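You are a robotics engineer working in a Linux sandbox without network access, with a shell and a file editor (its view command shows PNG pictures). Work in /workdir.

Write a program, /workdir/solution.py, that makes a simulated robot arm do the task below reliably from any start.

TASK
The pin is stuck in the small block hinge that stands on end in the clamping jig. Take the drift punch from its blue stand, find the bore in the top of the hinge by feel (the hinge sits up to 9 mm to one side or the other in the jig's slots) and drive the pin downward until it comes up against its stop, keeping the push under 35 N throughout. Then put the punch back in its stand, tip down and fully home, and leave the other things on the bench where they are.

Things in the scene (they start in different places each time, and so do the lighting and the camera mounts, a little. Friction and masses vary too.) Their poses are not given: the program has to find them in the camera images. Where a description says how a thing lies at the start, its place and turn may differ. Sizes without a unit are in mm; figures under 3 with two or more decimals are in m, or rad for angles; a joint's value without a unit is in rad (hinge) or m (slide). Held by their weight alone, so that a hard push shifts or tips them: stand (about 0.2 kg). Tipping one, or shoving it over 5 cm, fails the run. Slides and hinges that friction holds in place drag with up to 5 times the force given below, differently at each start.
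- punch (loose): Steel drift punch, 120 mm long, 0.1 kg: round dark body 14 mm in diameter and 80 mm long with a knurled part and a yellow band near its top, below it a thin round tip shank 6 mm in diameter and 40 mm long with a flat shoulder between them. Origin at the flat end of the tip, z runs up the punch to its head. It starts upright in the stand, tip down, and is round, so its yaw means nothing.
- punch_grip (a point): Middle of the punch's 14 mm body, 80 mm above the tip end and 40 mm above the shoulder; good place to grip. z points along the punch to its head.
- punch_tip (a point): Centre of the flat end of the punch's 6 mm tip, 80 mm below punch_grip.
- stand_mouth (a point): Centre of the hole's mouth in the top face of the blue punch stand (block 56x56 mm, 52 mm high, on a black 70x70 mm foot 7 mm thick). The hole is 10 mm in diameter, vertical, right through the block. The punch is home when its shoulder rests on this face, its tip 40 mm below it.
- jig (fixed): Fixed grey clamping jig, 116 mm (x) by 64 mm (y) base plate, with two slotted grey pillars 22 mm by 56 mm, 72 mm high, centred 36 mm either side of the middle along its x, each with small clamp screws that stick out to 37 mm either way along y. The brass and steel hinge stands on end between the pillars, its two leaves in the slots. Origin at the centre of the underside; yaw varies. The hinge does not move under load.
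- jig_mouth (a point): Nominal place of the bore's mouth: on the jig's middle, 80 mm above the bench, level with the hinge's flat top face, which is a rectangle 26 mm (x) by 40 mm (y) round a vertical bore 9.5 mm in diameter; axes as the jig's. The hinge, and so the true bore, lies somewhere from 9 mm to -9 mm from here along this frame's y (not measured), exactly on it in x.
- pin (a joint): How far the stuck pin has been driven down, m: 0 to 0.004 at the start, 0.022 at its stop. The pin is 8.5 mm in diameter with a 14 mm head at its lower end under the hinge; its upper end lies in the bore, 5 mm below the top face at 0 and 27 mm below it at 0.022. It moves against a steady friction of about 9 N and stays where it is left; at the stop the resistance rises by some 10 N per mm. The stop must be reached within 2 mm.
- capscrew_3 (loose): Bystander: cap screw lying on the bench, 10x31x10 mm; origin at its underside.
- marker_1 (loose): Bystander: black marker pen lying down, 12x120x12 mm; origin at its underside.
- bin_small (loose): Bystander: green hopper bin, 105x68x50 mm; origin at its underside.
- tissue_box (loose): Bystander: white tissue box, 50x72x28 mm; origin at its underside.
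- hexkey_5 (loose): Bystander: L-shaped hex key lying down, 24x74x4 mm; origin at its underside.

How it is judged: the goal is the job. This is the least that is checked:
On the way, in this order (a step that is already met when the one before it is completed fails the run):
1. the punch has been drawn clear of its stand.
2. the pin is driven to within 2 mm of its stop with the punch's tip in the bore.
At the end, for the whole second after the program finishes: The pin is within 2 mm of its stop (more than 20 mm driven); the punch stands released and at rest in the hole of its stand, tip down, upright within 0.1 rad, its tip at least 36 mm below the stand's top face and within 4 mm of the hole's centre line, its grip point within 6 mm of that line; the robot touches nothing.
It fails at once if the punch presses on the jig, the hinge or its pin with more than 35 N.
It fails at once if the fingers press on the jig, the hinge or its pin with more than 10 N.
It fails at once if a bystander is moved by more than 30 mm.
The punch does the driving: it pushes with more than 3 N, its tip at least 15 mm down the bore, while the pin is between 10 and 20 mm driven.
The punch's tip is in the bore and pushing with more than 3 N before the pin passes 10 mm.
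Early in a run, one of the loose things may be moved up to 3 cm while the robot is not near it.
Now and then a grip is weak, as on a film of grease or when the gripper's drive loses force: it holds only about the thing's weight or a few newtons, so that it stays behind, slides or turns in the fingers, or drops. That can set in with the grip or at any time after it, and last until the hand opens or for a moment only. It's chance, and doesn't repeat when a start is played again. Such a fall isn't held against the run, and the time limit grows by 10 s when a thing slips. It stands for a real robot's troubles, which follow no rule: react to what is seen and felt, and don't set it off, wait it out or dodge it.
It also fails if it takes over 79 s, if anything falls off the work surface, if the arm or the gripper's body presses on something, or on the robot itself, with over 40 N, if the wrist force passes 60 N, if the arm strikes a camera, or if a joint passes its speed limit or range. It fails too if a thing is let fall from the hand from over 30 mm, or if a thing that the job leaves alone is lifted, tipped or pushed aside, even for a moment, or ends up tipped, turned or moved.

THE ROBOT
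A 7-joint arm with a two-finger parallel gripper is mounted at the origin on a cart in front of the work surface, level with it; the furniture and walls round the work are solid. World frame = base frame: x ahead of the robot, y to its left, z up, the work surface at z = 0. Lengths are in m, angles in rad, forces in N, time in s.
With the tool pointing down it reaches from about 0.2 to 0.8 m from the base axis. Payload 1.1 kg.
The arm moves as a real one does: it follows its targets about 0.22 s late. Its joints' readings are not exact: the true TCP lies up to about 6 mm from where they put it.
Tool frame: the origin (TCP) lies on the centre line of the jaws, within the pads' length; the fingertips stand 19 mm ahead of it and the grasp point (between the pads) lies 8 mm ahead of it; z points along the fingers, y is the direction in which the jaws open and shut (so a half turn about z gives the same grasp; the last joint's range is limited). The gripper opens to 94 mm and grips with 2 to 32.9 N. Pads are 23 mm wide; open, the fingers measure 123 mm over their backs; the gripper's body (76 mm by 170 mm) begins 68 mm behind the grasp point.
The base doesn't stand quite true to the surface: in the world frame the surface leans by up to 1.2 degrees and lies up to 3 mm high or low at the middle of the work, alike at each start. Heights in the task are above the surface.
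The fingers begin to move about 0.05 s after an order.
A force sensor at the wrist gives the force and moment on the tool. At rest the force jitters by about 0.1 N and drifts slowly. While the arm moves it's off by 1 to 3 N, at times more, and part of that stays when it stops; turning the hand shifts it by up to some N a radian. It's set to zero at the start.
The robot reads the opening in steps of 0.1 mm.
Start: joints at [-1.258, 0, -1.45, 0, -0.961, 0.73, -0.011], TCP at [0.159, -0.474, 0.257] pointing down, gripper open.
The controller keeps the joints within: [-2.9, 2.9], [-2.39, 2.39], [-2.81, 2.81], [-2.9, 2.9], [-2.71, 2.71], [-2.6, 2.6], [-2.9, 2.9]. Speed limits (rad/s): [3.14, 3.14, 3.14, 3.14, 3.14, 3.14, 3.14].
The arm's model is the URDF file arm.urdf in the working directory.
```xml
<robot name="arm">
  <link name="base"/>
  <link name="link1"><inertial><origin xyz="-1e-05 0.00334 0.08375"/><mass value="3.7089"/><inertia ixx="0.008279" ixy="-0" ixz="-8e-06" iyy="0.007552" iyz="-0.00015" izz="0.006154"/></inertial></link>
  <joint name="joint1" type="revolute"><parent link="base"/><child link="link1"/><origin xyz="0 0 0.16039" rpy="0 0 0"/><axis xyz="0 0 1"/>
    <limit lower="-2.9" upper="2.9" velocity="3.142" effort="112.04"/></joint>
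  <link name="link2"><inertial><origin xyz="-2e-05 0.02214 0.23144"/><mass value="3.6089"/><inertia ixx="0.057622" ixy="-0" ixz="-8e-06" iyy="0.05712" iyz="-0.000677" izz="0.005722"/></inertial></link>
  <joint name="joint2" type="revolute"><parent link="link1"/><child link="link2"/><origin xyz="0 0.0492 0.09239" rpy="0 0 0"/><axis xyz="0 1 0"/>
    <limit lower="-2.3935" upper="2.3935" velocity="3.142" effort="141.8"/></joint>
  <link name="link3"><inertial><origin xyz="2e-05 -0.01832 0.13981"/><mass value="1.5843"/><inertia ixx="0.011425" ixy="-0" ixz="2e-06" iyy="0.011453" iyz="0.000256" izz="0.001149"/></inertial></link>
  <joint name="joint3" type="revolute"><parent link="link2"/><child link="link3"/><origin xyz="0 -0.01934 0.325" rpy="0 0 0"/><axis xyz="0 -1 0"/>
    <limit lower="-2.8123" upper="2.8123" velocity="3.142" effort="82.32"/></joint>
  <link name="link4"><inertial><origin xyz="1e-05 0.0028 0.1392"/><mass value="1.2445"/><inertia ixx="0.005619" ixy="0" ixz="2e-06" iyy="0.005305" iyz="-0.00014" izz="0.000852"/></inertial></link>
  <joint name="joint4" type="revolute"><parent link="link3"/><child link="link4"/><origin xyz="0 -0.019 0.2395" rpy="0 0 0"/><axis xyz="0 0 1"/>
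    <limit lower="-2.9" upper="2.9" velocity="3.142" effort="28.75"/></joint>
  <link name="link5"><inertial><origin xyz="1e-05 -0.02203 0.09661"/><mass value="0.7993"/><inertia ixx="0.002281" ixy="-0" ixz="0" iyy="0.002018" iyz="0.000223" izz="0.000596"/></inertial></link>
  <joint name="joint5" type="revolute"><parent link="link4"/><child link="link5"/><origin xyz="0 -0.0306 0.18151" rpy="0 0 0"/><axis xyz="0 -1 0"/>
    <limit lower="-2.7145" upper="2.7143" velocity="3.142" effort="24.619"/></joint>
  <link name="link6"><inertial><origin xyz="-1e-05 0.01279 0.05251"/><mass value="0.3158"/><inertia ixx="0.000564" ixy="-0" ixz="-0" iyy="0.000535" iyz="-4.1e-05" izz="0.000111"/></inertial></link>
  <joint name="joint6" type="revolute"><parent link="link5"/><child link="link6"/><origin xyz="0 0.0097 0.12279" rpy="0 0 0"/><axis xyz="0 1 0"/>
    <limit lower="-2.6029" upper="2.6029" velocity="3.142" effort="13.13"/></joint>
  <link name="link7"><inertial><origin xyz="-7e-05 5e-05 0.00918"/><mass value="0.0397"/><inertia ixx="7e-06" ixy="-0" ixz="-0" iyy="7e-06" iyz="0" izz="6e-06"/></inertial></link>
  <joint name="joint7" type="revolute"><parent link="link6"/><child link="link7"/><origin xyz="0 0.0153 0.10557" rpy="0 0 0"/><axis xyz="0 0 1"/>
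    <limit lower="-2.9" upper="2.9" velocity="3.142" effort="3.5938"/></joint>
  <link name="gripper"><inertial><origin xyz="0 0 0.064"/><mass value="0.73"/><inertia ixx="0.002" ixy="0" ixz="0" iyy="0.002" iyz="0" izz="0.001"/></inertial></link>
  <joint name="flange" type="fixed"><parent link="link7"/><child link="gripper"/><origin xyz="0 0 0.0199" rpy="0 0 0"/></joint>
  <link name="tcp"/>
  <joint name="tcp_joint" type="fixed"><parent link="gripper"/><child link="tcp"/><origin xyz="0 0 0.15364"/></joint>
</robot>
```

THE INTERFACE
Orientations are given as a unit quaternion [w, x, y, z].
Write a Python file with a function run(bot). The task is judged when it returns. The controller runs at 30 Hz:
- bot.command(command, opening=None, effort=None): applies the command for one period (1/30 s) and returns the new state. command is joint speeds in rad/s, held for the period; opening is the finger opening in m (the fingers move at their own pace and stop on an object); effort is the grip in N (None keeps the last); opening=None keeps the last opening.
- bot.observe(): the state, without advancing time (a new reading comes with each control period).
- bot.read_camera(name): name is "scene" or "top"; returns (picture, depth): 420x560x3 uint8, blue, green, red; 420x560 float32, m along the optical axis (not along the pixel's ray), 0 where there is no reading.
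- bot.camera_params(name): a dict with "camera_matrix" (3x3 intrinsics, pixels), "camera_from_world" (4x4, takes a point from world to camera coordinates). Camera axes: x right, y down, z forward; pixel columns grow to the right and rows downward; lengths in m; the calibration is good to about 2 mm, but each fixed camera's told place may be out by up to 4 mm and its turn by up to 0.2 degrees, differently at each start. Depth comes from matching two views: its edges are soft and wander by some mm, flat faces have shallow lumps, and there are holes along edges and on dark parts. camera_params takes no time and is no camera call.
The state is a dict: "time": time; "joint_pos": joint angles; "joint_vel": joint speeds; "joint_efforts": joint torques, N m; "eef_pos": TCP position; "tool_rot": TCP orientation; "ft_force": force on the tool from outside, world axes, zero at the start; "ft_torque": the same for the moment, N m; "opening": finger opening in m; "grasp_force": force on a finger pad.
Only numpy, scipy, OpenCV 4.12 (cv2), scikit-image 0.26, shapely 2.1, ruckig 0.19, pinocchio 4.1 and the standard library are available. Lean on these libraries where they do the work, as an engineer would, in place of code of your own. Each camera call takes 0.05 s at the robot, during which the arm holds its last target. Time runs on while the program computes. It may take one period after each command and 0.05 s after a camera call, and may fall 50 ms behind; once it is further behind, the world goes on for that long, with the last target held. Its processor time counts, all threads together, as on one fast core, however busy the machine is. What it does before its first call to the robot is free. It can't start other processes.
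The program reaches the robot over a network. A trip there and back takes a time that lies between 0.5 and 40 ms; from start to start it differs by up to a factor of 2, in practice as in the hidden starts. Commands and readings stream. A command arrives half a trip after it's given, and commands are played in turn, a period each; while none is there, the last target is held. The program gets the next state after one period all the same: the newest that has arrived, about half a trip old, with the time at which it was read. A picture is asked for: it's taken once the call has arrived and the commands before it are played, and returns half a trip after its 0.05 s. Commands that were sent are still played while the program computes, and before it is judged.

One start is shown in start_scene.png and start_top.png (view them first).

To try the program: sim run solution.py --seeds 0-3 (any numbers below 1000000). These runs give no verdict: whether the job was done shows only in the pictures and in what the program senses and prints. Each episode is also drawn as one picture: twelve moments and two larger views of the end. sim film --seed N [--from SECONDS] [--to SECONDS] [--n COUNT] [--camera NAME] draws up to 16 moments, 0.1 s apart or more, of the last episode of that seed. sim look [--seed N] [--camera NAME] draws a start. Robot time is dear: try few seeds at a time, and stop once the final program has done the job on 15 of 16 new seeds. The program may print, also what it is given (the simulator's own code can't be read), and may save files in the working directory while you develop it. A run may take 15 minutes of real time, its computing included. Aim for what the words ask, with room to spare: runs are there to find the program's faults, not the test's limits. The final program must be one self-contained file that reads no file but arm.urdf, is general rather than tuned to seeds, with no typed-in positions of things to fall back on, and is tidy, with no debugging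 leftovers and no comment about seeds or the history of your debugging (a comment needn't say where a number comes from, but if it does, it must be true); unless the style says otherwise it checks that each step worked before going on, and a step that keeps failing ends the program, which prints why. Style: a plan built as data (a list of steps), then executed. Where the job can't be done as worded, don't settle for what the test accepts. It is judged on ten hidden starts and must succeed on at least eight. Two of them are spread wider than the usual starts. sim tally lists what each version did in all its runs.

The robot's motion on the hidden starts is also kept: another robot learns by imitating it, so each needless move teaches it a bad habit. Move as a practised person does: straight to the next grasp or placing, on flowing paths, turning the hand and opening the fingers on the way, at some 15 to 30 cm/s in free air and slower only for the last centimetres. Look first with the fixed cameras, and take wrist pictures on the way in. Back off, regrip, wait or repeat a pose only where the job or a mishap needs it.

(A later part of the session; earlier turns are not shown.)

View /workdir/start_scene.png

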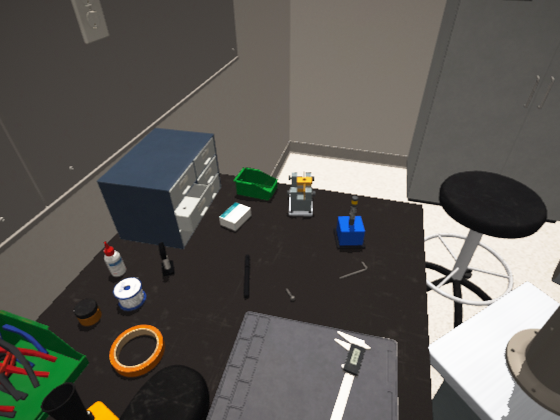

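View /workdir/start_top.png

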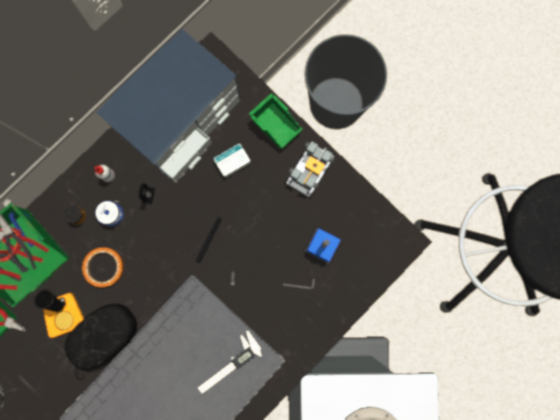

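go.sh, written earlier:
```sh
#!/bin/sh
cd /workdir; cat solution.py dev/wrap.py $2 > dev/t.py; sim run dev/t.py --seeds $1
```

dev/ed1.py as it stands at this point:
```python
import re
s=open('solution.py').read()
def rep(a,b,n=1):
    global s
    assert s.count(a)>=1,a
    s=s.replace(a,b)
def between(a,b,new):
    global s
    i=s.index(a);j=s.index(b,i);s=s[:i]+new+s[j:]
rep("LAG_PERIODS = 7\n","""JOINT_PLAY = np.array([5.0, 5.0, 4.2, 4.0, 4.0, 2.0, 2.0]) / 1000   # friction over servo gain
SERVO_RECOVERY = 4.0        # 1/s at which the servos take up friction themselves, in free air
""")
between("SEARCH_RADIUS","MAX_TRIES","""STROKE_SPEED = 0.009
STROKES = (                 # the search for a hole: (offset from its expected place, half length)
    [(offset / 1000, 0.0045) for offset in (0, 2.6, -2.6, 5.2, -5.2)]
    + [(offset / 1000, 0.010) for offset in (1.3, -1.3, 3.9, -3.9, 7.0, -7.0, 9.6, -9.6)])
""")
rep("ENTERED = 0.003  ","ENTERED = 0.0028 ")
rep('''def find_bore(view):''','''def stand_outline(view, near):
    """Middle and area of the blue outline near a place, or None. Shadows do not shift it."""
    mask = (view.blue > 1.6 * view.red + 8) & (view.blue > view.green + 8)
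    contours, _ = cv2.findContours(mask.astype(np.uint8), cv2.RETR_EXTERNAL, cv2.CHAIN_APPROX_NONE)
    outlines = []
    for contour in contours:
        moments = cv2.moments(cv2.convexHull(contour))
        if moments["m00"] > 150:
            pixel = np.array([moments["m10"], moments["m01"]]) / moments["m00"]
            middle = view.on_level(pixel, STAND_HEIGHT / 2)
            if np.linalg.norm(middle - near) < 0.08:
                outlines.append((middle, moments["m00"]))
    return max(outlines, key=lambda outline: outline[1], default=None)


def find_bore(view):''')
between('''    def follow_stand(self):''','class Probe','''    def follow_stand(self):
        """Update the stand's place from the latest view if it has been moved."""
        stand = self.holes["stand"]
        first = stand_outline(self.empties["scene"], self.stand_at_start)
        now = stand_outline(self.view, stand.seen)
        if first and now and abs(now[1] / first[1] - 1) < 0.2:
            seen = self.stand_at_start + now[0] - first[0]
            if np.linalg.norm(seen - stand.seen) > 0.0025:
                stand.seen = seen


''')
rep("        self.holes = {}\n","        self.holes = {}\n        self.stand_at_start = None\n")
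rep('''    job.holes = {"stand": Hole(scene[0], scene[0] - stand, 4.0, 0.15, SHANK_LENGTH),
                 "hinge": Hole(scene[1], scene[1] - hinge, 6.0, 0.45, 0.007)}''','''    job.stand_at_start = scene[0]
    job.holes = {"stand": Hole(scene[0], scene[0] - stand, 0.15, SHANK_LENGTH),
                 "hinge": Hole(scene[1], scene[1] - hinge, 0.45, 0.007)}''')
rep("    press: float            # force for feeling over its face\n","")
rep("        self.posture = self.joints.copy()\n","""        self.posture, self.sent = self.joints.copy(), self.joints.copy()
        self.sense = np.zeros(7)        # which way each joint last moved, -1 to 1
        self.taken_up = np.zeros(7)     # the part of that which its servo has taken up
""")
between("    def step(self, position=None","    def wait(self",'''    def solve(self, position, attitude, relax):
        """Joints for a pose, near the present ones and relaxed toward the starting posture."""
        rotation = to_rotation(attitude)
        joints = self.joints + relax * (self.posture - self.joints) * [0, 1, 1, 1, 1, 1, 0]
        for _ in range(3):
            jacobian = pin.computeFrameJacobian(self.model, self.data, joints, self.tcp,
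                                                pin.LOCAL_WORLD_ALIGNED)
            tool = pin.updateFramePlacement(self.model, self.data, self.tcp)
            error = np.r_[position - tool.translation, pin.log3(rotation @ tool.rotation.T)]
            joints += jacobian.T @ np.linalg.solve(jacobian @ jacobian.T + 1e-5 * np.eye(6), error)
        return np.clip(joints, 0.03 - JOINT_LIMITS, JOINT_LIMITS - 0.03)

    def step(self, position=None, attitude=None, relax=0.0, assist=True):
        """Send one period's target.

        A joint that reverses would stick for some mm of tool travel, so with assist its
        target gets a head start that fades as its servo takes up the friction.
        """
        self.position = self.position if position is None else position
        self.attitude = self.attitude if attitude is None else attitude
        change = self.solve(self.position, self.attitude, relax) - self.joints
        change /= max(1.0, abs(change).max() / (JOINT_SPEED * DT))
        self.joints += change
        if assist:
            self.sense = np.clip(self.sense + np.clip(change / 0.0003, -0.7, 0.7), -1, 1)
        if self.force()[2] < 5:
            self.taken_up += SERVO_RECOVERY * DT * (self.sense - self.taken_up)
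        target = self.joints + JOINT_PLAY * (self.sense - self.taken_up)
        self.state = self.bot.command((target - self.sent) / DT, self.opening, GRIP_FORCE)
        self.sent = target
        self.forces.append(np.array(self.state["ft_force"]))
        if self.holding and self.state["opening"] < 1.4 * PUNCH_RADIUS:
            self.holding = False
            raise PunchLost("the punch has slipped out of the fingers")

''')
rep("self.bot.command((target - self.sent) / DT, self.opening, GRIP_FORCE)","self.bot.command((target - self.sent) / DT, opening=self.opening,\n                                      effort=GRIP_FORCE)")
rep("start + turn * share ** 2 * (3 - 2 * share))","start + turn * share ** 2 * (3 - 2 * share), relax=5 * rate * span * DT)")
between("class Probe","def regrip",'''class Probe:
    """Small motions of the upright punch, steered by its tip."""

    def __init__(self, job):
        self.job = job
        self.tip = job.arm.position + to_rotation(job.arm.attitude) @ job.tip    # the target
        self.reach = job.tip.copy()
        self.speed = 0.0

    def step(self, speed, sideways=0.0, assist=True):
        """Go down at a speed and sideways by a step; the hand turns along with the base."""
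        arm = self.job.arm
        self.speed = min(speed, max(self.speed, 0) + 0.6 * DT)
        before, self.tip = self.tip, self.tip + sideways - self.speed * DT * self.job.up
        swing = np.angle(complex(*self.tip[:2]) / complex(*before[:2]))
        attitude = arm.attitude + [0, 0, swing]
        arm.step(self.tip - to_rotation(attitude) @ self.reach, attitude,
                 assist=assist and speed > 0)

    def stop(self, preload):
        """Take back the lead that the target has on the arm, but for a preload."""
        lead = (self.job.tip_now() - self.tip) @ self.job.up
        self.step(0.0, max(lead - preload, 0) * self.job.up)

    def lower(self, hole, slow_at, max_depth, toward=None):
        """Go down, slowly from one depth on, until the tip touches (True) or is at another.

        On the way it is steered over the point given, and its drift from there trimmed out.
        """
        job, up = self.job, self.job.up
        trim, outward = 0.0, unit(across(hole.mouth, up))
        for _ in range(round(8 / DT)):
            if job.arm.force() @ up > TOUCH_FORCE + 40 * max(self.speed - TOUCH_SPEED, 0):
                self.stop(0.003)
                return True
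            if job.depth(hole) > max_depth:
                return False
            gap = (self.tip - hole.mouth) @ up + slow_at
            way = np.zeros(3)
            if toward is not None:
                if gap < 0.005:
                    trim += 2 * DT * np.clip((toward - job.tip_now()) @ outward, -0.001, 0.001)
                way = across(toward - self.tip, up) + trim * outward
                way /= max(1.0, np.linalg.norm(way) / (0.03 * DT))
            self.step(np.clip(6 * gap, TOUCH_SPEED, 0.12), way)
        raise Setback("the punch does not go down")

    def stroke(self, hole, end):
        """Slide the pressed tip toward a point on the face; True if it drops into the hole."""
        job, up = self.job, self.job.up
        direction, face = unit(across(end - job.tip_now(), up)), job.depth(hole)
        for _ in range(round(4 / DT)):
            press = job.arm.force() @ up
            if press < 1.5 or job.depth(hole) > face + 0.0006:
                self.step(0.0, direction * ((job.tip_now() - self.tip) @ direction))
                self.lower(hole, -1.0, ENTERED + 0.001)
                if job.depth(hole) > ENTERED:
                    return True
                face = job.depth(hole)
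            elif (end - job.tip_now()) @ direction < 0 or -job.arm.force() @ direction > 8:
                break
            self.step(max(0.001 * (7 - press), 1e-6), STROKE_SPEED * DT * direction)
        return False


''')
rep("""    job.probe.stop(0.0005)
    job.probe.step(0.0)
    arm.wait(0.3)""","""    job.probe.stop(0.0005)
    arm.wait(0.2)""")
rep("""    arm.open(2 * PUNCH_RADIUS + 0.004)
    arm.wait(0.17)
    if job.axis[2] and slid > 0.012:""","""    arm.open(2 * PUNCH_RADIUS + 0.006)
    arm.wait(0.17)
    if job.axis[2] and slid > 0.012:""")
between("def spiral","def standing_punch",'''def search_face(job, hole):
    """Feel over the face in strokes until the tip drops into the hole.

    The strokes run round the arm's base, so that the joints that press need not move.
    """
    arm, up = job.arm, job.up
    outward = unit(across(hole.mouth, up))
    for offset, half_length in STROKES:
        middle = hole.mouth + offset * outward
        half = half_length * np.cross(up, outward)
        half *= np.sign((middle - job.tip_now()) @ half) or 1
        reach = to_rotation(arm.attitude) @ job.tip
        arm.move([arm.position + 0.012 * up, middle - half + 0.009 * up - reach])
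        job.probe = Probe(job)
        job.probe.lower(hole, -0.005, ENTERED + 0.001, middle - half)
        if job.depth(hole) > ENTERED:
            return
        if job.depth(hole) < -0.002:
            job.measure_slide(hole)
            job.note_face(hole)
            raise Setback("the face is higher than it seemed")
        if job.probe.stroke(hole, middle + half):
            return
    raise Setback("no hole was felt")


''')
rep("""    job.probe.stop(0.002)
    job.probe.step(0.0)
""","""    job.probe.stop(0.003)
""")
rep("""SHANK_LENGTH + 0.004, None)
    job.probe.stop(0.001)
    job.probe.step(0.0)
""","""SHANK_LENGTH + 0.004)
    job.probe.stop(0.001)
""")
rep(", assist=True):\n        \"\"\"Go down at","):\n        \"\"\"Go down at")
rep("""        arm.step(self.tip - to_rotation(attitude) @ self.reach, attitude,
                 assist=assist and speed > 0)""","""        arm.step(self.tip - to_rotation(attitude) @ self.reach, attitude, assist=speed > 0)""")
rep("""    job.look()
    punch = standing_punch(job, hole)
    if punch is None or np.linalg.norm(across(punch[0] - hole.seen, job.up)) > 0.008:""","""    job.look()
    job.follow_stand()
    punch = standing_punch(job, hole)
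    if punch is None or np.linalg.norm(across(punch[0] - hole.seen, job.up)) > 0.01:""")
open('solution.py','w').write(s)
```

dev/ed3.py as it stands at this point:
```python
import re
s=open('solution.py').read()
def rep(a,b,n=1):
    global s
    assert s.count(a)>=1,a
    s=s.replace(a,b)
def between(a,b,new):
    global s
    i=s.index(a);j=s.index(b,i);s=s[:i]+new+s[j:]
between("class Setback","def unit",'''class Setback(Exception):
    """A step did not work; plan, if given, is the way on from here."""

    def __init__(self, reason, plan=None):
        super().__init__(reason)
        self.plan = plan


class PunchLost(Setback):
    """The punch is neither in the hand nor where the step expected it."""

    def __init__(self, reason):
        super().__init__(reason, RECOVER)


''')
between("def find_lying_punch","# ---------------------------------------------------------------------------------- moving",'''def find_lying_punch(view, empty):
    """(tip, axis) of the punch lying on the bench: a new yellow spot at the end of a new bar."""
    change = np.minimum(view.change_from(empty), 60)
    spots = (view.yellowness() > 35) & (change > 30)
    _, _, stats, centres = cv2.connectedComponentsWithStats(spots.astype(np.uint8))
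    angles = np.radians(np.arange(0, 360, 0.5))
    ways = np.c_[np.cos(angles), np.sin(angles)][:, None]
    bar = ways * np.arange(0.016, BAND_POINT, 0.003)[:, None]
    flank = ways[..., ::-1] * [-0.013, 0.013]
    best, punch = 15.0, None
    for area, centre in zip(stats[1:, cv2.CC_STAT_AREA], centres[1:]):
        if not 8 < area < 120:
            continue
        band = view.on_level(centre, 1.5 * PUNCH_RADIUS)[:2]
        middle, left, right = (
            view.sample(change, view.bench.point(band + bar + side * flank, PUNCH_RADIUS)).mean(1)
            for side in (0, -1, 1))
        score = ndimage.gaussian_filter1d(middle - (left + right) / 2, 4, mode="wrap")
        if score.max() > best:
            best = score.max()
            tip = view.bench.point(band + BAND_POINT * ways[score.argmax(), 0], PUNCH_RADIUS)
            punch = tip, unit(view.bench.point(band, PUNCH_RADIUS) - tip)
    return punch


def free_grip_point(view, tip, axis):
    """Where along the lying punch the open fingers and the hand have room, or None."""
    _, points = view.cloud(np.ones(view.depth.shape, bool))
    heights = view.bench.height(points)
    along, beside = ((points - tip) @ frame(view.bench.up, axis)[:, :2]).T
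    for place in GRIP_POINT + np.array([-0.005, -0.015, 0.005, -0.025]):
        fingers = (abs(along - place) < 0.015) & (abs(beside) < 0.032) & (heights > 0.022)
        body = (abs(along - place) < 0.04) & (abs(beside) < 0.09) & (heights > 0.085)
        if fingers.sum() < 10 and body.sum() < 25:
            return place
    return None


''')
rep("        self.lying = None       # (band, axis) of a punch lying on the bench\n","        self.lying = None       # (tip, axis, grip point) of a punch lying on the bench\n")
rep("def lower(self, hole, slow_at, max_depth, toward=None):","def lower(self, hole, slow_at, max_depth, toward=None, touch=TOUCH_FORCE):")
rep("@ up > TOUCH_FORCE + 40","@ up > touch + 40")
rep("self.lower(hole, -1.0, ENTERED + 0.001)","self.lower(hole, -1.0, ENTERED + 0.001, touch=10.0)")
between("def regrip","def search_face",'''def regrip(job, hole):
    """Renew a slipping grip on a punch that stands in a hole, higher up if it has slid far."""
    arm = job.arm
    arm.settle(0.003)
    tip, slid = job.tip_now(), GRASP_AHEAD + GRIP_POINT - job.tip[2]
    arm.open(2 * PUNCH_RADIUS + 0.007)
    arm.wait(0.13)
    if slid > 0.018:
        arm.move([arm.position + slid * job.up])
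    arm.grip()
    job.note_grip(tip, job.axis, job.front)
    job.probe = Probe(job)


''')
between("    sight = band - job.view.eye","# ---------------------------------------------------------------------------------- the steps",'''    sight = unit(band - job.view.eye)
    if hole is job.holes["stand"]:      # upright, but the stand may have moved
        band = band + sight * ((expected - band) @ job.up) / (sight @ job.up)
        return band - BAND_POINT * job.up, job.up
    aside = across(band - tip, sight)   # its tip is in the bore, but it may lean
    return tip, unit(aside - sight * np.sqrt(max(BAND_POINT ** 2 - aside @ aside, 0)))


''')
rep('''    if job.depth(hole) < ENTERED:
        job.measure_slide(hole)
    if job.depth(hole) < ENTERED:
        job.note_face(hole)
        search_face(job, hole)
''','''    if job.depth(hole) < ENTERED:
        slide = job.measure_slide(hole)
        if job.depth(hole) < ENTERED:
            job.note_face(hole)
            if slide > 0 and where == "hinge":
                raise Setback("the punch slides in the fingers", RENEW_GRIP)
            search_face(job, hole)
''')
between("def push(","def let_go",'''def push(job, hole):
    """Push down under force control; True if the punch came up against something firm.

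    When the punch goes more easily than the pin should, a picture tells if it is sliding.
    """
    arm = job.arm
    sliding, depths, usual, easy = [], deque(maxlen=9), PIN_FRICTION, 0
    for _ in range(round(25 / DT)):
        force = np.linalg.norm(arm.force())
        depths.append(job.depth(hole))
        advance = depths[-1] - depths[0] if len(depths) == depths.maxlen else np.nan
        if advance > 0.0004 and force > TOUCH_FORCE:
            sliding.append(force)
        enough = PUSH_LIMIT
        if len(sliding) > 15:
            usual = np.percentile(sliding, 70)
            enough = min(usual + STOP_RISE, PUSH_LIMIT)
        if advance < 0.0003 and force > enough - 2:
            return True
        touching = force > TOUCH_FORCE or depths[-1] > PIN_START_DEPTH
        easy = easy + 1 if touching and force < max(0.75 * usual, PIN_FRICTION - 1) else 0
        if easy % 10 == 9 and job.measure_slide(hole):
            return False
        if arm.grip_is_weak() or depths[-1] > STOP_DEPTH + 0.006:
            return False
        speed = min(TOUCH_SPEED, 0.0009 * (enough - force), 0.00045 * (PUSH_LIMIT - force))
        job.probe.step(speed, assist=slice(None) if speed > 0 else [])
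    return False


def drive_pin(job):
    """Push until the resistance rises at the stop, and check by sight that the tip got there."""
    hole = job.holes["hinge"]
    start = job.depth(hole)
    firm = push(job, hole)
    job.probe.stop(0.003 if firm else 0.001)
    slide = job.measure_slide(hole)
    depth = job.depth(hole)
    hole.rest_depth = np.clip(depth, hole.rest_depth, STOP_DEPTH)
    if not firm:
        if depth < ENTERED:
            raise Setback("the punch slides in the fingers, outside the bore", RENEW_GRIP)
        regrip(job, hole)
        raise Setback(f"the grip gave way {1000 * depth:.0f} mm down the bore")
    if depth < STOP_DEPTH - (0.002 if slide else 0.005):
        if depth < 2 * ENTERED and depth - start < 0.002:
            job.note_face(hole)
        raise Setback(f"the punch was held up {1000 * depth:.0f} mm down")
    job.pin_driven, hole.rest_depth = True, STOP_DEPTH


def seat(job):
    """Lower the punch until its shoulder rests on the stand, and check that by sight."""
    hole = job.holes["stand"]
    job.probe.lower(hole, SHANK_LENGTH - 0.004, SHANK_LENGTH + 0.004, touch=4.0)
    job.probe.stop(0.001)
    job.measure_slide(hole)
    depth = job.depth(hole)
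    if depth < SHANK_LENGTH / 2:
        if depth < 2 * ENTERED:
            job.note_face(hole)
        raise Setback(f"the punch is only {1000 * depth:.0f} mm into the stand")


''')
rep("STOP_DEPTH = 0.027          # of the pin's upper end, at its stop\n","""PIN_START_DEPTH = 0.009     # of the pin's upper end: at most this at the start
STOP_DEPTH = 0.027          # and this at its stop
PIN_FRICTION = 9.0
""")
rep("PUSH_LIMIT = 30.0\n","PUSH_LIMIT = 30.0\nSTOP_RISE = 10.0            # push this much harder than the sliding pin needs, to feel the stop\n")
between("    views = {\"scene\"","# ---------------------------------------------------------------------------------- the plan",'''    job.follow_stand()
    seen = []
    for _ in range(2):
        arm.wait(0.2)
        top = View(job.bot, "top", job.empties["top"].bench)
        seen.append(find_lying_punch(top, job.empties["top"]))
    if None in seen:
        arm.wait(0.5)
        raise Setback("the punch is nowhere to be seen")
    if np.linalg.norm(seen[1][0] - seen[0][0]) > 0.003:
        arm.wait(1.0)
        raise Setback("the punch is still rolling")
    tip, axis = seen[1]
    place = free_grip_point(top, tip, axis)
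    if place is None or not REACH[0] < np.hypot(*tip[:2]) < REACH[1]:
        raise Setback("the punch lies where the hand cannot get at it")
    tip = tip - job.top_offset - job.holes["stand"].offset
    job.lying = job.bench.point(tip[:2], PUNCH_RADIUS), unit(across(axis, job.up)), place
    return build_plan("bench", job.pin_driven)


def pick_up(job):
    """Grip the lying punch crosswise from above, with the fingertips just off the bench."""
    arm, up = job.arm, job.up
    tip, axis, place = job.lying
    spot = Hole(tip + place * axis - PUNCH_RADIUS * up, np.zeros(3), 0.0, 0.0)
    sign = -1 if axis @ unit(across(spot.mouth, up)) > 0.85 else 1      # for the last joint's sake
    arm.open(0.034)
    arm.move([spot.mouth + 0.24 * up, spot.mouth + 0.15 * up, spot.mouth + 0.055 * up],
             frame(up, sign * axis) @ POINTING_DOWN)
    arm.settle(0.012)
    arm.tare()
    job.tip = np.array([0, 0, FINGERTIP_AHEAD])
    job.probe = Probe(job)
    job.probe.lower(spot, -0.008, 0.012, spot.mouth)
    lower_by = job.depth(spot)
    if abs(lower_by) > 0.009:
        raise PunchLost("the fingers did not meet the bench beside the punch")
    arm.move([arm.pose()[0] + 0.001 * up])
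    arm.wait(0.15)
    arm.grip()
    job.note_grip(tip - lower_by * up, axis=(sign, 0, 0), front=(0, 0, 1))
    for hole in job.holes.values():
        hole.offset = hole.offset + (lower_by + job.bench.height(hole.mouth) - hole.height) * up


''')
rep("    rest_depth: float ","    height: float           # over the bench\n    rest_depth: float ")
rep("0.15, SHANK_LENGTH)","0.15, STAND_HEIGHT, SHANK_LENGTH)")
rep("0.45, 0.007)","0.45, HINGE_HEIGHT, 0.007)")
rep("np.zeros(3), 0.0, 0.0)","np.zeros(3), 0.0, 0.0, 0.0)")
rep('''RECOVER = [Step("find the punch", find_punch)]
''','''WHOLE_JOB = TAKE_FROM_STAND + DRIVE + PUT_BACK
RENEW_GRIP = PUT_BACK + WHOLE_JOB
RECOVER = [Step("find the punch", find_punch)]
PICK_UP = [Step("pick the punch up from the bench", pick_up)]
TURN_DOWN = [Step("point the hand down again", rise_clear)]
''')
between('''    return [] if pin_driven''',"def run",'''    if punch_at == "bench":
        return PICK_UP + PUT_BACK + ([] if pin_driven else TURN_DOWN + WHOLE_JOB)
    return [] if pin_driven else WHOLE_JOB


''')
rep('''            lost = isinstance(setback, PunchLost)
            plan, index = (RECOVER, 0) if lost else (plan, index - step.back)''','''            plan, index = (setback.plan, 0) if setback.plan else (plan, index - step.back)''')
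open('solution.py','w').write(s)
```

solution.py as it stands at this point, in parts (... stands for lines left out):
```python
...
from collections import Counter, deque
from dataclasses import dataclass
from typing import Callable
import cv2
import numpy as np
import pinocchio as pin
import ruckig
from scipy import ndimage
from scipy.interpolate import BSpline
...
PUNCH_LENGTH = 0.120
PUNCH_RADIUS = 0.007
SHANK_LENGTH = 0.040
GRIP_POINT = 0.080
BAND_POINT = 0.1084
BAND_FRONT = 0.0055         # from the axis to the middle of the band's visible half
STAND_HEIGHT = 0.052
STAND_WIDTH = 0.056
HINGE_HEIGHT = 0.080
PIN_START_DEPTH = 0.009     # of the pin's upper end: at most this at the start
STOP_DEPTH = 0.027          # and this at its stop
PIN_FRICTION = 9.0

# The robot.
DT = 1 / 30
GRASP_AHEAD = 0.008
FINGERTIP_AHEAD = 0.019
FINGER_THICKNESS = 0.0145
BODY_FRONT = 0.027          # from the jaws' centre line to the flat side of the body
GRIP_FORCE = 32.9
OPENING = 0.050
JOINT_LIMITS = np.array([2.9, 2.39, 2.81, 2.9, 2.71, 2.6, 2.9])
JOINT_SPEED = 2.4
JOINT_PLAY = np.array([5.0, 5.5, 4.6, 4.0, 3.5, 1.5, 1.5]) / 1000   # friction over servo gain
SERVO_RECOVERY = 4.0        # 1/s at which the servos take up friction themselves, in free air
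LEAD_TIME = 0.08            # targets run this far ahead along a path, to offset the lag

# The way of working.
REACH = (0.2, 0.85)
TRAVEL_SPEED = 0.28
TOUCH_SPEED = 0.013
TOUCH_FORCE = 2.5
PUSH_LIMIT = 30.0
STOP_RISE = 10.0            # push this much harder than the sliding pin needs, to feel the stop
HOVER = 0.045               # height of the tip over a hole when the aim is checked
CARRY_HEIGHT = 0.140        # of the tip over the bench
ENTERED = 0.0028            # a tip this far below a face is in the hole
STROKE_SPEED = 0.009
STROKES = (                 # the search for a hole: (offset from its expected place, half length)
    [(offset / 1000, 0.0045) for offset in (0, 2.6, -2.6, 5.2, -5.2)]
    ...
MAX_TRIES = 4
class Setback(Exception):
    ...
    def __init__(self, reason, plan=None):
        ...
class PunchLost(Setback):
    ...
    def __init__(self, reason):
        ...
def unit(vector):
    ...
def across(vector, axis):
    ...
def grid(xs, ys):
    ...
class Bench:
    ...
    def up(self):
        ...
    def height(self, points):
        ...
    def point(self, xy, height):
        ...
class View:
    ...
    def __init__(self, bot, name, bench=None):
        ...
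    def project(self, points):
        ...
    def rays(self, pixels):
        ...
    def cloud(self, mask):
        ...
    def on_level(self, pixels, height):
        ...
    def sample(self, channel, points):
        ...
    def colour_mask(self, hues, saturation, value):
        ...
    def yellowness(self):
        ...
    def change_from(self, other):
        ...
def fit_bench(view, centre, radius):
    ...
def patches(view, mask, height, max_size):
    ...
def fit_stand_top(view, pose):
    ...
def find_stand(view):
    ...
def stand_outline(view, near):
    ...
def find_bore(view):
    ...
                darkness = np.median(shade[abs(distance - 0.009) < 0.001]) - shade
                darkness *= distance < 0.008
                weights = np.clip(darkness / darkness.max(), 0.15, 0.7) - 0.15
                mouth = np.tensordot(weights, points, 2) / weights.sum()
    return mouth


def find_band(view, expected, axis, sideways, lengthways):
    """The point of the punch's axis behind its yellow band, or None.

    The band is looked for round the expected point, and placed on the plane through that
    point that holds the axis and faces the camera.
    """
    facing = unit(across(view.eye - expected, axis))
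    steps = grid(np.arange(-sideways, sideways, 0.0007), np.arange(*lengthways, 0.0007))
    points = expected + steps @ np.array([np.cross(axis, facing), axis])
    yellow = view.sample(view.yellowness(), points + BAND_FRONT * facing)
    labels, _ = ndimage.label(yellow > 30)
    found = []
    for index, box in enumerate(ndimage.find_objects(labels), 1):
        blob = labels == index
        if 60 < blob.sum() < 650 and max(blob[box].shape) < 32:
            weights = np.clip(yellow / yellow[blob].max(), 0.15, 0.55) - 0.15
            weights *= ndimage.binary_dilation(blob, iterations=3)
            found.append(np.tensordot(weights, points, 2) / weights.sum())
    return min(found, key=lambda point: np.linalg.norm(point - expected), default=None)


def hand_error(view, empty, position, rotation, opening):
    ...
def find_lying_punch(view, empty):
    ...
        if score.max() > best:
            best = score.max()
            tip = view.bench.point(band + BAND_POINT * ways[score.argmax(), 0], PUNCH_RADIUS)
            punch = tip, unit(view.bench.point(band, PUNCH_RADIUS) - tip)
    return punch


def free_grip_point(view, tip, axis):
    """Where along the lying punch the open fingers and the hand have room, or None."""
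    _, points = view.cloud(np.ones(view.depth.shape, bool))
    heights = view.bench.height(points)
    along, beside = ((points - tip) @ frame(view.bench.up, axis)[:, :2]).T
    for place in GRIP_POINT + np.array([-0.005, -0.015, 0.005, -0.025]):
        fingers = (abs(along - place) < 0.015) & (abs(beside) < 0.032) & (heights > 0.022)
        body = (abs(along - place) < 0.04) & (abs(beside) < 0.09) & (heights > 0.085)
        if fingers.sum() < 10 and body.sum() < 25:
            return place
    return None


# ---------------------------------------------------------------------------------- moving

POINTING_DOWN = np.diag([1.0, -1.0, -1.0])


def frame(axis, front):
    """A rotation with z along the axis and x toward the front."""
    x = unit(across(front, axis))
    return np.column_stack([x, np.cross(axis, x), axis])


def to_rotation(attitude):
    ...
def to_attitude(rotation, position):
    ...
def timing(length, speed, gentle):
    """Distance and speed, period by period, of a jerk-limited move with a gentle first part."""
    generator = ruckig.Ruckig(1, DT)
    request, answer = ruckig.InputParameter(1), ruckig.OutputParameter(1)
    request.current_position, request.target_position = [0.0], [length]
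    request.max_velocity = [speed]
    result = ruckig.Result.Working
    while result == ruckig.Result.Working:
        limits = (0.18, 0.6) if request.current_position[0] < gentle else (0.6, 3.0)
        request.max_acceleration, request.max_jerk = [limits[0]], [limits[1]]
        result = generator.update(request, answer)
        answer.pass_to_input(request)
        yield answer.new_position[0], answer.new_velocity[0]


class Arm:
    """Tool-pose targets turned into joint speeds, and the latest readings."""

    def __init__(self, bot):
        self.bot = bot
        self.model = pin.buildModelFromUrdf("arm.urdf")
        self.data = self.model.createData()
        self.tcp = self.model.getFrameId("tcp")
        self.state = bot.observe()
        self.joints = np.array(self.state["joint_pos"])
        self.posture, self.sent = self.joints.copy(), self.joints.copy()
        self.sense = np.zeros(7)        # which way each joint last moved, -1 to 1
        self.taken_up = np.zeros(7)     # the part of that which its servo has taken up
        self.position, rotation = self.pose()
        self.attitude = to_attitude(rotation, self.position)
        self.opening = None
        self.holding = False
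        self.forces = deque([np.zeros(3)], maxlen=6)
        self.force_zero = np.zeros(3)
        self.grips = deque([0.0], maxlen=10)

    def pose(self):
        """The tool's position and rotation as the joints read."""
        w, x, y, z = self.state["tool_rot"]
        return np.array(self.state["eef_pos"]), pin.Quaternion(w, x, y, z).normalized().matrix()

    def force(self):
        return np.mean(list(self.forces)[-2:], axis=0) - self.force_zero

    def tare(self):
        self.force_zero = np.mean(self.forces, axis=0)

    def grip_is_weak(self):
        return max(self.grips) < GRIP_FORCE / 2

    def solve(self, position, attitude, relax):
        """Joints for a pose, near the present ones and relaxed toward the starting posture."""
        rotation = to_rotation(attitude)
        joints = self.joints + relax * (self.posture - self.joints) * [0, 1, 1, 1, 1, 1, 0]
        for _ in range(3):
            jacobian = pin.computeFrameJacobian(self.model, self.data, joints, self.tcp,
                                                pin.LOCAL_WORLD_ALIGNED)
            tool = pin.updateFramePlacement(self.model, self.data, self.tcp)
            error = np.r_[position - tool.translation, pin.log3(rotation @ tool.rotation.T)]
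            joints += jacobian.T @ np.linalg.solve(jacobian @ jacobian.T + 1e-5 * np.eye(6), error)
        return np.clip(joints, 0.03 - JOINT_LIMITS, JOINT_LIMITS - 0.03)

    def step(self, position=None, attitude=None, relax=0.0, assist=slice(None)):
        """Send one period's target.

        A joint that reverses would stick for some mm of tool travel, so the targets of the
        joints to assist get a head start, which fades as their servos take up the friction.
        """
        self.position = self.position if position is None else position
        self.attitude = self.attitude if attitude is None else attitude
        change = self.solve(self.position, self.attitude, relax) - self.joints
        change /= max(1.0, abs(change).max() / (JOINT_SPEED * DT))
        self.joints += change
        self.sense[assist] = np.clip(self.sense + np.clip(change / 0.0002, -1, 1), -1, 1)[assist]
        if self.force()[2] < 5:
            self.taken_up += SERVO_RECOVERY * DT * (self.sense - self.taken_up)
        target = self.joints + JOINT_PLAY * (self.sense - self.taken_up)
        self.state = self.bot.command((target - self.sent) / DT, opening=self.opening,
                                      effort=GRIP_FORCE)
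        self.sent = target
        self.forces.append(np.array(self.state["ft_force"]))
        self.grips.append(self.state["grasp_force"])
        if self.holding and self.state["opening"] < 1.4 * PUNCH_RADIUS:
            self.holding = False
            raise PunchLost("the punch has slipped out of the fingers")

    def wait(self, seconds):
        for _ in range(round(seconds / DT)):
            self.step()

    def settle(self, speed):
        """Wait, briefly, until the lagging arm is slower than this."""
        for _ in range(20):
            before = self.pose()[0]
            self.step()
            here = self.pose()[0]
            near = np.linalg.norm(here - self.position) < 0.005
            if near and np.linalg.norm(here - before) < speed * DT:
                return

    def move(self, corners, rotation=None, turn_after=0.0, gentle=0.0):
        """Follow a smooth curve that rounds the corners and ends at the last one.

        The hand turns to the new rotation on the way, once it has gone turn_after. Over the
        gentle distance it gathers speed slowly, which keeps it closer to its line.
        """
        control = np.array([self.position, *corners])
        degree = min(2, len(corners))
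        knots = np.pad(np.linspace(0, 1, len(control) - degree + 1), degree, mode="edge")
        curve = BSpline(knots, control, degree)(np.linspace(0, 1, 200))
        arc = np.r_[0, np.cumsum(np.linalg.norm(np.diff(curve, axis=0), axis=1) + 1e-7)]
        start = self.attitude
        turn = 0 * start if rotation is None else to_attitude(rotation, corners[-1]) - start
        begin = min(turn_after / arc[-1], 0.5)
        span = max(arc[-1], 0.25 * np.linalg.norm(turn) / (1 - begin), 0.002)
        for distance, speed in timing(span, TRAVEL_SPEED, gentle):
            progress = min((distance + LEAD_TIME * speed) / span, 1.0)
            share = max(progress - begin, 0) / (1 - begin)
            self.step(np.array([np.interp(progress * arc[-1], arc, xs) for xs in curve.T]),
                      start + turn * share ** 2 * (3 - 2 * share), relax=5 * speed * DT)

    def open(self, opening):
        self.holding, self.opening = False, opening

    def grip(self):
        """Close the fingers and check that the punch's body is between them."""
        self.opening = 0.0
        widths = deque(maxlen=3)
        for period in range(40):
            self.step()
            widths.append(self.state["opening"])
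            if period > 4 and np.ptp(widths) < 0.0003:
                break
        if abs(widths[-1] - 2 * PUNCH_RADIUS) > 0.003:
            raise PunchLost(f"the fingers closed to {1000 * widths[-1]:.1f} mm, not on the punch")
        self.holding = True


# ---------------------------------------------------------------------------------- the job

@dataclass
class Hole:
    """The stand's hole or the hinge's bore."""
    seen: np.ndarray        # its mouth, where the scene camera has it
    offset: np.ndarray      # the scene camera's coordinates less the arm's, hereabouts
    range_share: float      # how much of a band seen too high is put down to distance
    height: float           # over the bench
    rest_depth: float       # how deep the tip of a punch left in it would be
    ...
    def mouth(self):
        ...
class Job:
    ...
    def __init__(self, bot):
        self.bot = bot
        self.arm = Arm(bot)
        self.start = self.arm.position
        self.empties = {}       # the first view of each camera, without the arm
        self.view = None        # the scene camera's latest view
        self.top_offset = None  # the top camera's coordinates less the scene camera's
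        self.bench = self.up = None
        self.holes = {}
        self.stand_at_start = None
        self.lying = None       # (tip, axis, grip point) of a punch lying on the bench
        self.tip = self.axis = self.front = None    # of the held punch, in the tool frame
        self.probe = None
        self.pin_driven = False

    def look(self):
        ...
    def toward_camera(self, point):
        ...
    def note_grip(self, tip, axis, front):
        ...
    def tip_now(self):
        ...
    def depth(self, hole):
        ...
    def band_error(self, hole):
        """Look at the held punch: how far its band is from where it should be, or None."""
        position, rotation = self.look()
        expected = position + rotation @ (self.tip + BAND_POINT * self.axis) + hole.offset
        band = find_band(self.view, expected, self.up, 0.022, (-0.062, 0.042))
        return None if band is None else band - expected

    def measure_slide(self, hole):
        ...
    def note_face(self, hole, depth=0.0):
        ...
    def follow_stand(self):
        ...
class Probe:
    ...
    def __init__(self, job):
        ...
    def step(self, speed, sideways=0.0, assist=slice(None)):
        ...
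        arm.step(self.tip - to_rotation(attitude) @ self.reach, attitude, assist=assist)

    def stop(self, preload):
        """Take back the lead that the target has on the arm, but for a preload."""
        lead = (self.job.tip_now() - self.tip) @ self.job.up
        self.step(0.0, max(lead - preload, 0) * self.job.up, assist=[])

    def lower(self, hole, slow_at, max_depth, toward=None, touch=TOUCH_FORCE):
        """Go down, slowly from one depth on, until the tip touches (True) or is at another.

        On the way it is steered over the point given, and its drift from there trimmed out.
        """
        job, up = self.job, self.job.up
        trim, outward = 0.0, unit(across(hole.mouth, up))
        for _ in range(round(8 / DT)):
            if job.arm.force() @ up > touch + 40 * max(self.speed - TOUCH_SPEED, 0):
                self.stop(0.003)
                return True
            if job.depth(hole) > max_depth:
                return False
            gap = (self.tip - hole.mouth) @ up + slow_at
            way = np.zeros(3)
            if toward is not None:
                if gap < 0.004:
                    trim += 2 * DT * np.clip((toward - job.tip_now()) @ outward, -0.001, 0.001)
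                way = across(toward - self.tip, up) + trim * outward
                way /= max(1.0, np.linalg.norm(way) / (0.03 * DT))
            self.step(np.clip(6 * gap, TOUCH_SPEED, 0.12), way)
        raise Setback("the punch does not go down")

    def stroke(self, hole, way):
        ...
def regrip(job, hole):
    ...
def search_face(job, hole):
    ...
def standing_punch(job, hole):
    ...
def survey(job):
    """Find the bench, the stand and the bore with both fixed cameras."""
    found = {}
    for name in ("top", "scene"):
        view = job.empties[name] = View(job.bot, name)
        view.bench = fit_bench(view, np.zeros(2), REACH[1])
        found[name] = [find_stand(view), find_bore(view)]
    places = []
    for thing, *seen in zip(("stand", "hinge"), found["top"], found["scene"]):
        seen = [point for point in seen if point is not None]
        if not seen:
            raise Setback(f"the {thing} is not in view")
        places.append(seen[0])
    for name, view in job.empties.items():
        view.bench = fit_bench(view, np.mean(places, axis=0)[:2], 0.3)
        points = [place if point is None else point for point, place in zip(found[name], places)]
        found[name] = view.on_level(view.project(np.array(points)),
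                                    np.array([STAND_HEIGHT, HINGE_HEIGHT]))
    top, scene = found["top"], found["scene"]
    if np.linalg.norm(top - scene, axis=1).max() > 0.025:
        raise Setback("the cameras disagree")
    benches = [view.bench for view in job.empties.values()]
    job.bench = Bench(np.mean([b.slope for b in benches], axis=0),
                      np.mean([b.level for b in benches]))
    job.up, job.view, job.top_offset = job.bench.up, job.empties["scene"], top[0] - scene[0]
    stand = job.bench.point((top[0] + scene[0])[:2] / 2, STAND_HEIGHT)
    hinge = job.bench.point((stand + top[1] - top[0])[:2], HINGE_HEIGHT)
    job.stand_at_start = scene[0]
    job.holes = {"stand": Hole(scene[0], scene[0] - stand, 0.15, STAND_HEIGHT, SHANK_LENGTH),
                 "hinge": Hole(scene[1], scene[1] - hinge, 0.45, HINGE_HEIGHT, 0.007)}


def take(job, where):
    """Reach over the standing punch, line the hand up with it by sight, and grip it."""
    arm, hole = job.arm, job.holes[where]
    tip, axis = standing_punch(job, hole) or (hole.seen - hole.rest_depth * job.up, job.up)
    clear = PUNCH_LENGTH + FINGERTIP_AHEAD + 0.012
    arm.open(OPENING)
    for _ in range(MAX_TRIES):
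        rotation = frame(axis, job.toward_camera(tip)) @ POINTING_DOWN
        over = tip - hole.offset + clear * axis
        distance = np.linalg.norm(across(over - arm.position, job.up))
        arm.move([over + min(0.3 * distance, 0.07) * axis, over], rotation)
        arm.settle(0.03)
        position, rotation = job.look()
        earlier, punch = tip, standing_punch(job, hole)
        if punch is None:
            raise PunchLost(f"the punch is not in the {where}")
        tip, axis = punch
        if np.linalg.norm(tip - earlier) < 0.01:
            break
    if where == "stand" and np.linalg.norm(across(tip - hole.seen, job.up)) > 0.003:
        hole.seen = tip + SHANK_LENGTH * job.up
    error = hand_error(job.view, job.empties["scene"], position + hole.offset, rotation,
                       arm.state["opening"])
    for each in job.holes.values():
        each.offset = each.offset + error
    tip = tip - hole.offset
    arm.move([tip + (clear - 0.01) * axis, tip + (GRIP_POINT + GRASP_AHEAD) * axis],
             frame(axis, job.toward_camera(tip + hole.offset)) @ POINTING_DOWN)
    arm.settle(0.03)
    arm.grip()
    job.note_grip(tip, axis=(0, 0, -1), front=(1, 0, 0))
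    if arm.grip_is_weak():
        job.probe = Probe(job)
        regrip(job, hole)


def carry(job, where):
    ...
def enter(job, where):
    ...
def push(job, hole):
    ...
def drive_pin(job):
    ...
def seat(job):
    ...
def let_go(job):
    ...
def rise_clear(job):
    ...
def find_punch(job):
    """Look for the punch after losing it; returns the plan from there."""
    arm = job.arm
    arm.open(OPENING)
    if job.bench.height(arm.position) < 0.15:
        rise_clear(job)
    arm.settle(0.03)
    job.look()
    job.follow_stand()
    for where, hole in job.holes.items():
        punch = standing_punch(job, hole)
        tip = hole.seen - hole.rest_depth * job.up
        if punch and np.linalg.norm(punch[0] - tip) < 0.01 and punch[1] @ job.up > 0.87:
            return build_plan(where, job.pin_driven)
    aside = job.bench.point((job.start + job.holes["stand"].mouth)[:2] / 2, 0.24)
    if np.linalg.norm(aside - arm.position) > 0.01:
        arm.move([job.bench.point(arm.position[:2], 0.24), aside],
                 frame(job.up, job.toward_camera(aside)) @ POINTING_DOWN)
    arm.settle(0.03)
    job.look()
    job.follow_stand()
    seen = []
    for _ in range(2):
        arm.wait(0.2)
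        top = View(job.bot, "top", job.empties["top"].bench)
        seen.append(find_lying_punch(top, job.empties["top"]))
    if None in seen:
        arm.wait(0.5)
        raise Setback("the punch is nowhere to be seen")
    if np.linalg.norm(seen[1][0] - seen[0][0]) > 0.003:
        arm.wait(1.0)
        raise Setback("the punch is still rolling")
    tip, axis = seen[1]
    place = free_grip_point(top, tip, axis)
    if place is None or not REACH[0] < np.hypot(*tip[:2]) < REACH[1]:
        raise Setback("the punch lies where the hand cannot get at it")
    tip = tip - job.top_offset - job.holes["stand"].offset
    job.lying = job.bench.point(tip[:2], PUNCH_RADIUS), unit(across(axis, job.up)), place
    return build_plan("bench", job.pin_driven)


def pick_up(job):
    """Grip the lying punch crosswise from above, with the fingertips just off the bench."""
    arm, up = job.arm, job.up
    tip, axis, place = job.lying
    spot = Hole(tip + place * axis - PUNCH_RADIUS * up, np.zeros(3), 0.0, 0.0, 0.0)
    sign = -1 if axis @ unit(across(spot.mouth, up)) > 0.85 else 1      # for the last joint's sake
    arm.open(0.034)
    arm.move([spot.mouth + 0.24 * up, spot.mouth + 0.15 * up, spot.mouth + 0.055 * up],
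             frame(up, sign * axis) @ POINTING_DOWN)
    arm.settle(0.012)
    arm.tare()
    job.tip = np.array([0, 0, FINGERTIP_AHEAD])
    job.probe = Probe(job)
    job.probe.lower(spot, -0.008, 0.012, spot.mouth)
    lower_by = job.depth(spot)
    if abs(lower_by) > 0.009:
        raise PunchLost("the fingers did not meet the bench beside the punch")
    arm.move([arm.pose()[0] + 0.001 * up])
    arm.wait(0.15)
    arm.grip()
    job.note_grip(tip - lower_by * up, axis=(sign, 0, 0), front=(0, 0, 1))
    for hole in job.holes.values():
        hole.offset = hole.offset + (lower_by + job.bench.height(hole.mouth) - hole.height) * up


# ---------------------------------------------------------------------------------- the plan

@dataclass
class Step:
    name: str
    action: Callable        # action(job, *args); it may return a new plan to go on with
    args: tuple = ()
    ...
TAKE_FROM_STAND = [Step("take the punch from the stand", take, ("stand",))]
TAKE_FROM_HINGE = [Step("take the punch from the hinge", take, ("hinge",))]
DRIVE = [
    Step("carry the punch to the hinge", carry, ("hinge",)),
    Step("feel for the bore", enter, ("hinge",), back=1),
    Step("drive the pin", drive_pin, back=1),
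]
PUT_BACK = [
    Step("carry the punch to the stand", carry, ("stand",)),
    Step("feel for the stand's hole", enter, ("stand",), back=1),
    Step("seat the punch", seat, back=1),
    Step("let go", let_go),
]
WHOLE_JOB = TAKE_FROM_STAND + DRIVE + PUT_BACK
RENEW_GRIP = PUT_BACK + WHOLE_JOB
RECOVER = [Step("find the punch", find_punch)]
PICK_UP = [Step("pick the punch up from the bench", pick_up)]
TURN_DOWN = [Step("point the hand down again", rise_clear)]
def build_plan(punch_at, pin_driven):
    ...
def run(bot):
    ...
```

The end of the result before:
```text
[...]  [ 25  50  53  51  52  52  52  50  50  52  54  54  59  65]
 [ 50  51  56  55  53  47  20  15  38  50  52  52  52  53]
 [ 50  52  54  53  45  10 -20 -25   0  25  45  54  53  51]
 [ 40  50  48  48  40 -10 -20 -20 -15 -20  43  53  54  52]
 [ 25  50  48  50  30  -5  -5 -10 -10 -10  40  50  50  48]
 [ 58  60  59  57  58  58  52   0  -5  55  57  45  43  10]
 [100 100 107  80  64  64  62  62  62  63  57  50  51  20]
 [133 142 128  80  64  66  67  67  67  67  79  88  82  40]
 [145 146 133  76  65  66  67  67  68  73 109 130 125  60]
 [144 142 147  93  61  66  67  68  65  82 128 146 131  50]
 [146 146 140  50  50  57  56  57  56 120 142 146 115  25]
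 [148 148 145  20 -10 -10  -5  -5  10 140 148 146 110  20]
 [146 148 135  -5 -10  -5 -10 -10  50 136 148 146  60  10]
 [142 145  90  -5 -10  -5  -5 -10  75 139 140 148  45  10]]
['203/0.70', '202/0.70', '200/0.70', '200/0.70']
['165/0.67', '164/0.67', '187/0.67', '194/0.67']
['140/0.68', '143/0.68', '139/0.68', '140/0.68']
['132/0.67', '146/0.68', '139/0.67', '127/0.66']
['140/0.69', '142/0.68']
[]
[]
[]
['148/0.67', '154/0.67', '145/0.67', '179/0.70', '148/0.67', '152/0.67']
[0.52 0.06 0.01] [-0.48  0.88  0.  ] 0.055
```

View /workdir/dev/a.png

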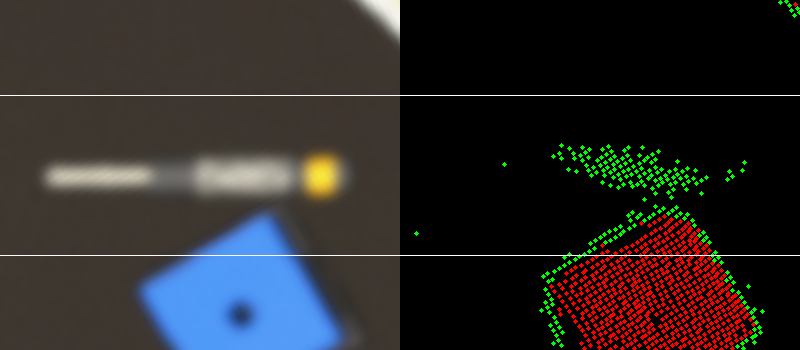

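```bash
cd /workdir; cat dev/edlib.py > dev/ed4.py; cat >> dev/ed4.py <<'E'
between("def free_grip_point","# ---------------------------------------------------------------------------------- moving",'''def free_grip_point(view, tip, axis):
    """Where along the lying punch the open fingers and the hand have most room, or None."""
    _, points = view.cloud(np.ones(view.depth.shape, bool))
    heights = view.bench.height(points)
    flat = (points - tip) @ frame(view.bench.up, axis)[:, :2]
    near = np.linalg.norm(flat, axis=1) < 0.25
    flat, heights = flat[near], heights[near]
    parts = ((0.022, (PAD_WIDTH / 2, NARROW_OPENING / 2 + FINGER_THICKNESS)),
             (0.085, np.array(BODY_SIZE) / 2))

    def room(place):
        gaps = [(abs(flat[heights > height] - [place, 0]) - half).max(axis=1)
                for height, half in parts]
        return np.sort(np.concatenate([*gaps, np.full(4, 0.012)]))[3]     # past stray readings

    place = max((0.075, 0.066, 0.085, 0.057, 0.095, 0.105), key=room)
    return place if room(place) > 0.003 else None


''')
rep("GRIP_FORCE = 32.9\nOPENING = 0.050\n","PAD_WIDTH = 0.023\nBODY_SIZE = (0.076, 0.170)\nGRIP_FORCE = 32.9\nOPENING = 0.050\nNARROW_OPENING = 0.028\n")
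rep("def find_band(view, expected, axis, sideways, lengthways):","def find_band(view, expected, axis, sideways, lengthways, before_palm=False):")
rep('''    point that holds the axis and faces the camera.
''','''    point that holds the axis and faces the camera. Seen before the palm, it has to be told
    from the gripper's orange parts.
''')
rep('''    yellow = view.sample(view.yellowness(), points + BAND_FRONT * facing)
''','''    yellow = view.yellowness()
    if before_palm:
        hue = (view.green - view.blue) / np.maximum(view.red - view.blue, 1)
        yellow *= np.clip((hue - 0.56) / 0.05, 0, 1)
    yellow = view.sample(yellow, points + BAND_FRONT * facing)
''')
rep("0.022, (-0.062, 0.042))","0.022, (-0.062, 0.042),\n                         before_palm=self.front[2] > 0)")
rep("    height: float           # over the bench\n","")
rep("0.15, STAND_HEIGHT, SHANK_LENGTH)","0.15, SHANK_LENGTH)")
rep("0.45, HINGE_HEIGHT, 0.007)","0.45, 0.007)")
rep("np.zeros(3), 0.0, 0.0, 0.0)","np.zeros(3), 0.0, 0.0)")
rep("        self.stand_at_start = None\n","        self.stand_at_start = None\n        self.stand_offset = None    # the stand's offset when the hand points down\n")
rep("    job.stand_at_start = scene[0]\n","    job.stand_at_start, job.stand_offset = scene[0], scene[0] - stand\n")
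rep("Hole(scene[0], scene[0] - stand,","Hole(scene[0], job.stand_offset,")
rep('''    arm, hole = job.arm, job.holes[where]
    tip, axis = standing_punch''','''    arm, hole = job.arm, job.holes[where]
    job.holes["stand"].offset = job.stand_offset
    tip, axis = standing_punch''')
rep('''        each.offset = each.offset + error
''','''        each.offset = each.offset + error
    job.stand_offset = job.holes["stand"].offset
''')
rep('tip - job.top_offset - job.holes["stand"].offset','tip - job.top_offset - job.stand_offset')
rep("with the fingertips just off the bench","with the fingertips on the bench")
between("    arm.open(0.034)","# ---------------------------------------------------------------------------------- the plan",'''    arm.open(NARROW_OPENING)
    arm.move([spot.mouth + height * up for height in (0.24, 0.15, 0.105)],
             frame(up, sign * axis) @ POINTING_DOWN)
    arm.settle(0.012)
    arm.tare()
    job.tip = np.array([0, 0, FINGERTIP_AHEAD])
    job.probe = Probe(job)
    job.probe.lower(spot, -0.006, 0.012, spot.mouth, top_speed=0.04)
    job.probe.stop(0.001)
    below = job.depth(spot)
    if abs(below) > 0.008:
        raise PunchLost("the fingers did not meet the bench beside the punch")
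    arm.grip()
    job.note_grip(tip - below * up, axis=(sign, 0, 0), front=(0, 0, 1))
    job.holes["stand"].offset = job.stand_offset + below * up


''')
rep("toward=None, touch=TOUCH_FORCE):","toward=None, touch=TOUCH_FORCE, top_speed=0.12):")
rep("np.clip(6 * gap, TOUCH_SPEED, 0.12)","np.clip(6 * gap, TOUCH_SPEED, top_speed)")
open('solution.py','w').write(s)
E
python dev/ed4.py; cat > dev/weak.py <<'E'
def inject(s,o,e):
    t=s.job.arm.state['time']
    if s.tag=='enterh' and s.fault is None: s.fault='on'
    if s.fault=='on' and o>.015: s.fault='off'
    return (o,2.0) if s.fault=='on' else (o,e)
E
dev/go.sh 6,8 dev/drop.py || dev/go.sh 6 dev/drop.py; dev/go.sh 9 dev/weak.py
```

```text
seed 6: ran (48.23 s, 0.64 s of it while the program computed)
  peaks (forces smoothed over 0.04 s; joint_speed as a share of its limit): {'wrist_N': 21.59, 'joint_speed': 0.39}
  printed:
    carry the punch to the hinge: the punch has slipped out of the fingers
    The pin is at its stop and the punch is home.
    hand[-5.9  0.3] | takes@4.6  | carryh@6.5  | find_punch@9.8  | pick_up@16.4  | band[-1.1 -0.4] | carrys@20.1  | band[-0.1 -0.7] | SEARCH | enters@24.7 [ 3.6 -5.1 -3.9] F1/11 | band[-0.2 -1.3] | seat@26.1 [  1.9  -2.8 -39.8] F1/9 | let_go@27.3  | rise_clear@30.1  | hand[0.4 1.5] | takes@32.6  | band[1.  1.4] | carryh@35.1  | enterh@36.8 [ 0.2 -0.3 -4.1] F1/1 | band[-0.1 -0.3] | drive_pin@40.0 [ -1.3  -1.3 -26.5] F12/23 | band[0.5 0.9] | carrys@42.4  | enters@44.1 [-0.1  0.2 -4.1] F1/2 | band[ 0.4 -0.3] | seat@45.5 [ -0.3  -0.3 -39.3] F1/10 | let_go@46.8  log_1799220959681801.pkl mingrip 0
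seed 8: ran (46.07 s, 0.68 s of it while the program computed)
  peaks (forces smoothed over 0.04 s; joint_speed as a share of its limit): {'wrist_N': 28.75, 'joint_speed': 0.4}
  printed:
    carry the punch to the hinge: the punch has slipped out of the fingers
    The pin is at its stop and the punch is home.
    hand[-3.8  0. ] | takes@4.7  | carryh@6.7  | find_punch@9.9  | pick_up@16.4  | band[-1.1  5.6] | carrys@20.9  | enters@22.6 [ 0.2 -0.1 -4. ] F1/2 | band[ 0.3 -0.4] | seat@24.3 [  0.1  -0.2 -46. ] F1/4 | let_go@25.6  | rise_clear@28.4  | hand[0.3 0.8] | takes@30.8  | band[-0.   0.6] | carryh@33.1  | enterh@34.8 [ 0.1 -0.1 -4.1] F1/2 | band[-0.2  0.4] | drive_pin@38.2 [ -1.6  -1.4 -27.1] F12/22 | band[0.3 0.2] | carrys@40.3  | enters@42.0 [ 0.1 -0.  -4.2] F1/2 | band[ 0.5 -0. ] | seat@43.5 [ -0.5   0.1 -40. ] F1/10 | let_go@44.7  log_1799220963570557.pkl mingrip 0
seed 6 drawn, picture: /workdir/pics/film_18_6.png
seed 8 drawn, picture: /workdir/pics/film_18_8.png
2 run
seed 9: ran (21.35 s, 0.54 s of it while the program computed)
  peaks (forces smoothed over 0.04 s; joint_speed as a share of its limit): {'wrist_N': 20.29, 'joint_speed': 0.25}
  printed:
    drive the pin: the grip gave way 5 mm down the bore
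    The pin is at its stop and the punch is home.
    hand[-3.1  0.3] | takes@4.8  | band[-2.4  1.1] | carryh@7.5  | enterh@9.3 [-0.   0.2 -4. ] F1/1 | band[-0.2  0.7] | drive_pin@9.8 [ 0.1  0.3 -5.3] F1/2 | enterh@9.8 [ 0.1  0.3 -5.3] F0/0 | band[-0.1 -2. ] | drive_pin@13.2 [ -1.5  -1.1 -24. ] F12/21 | band[-1.6 -2.5] | carrys@15.7  | enters@17.4 [-0.4  0.6 -4. ] F1/2 | band[ 0.5 -0. ] | seat@18.7 [ -0.1  -0.4 -39.6] F1/11 | let_go@20.0  log_1799221019984242.pkl mingrip 0
seed 9 drawn, picture: /workdir/pics/film_19_9.png
1 run
```

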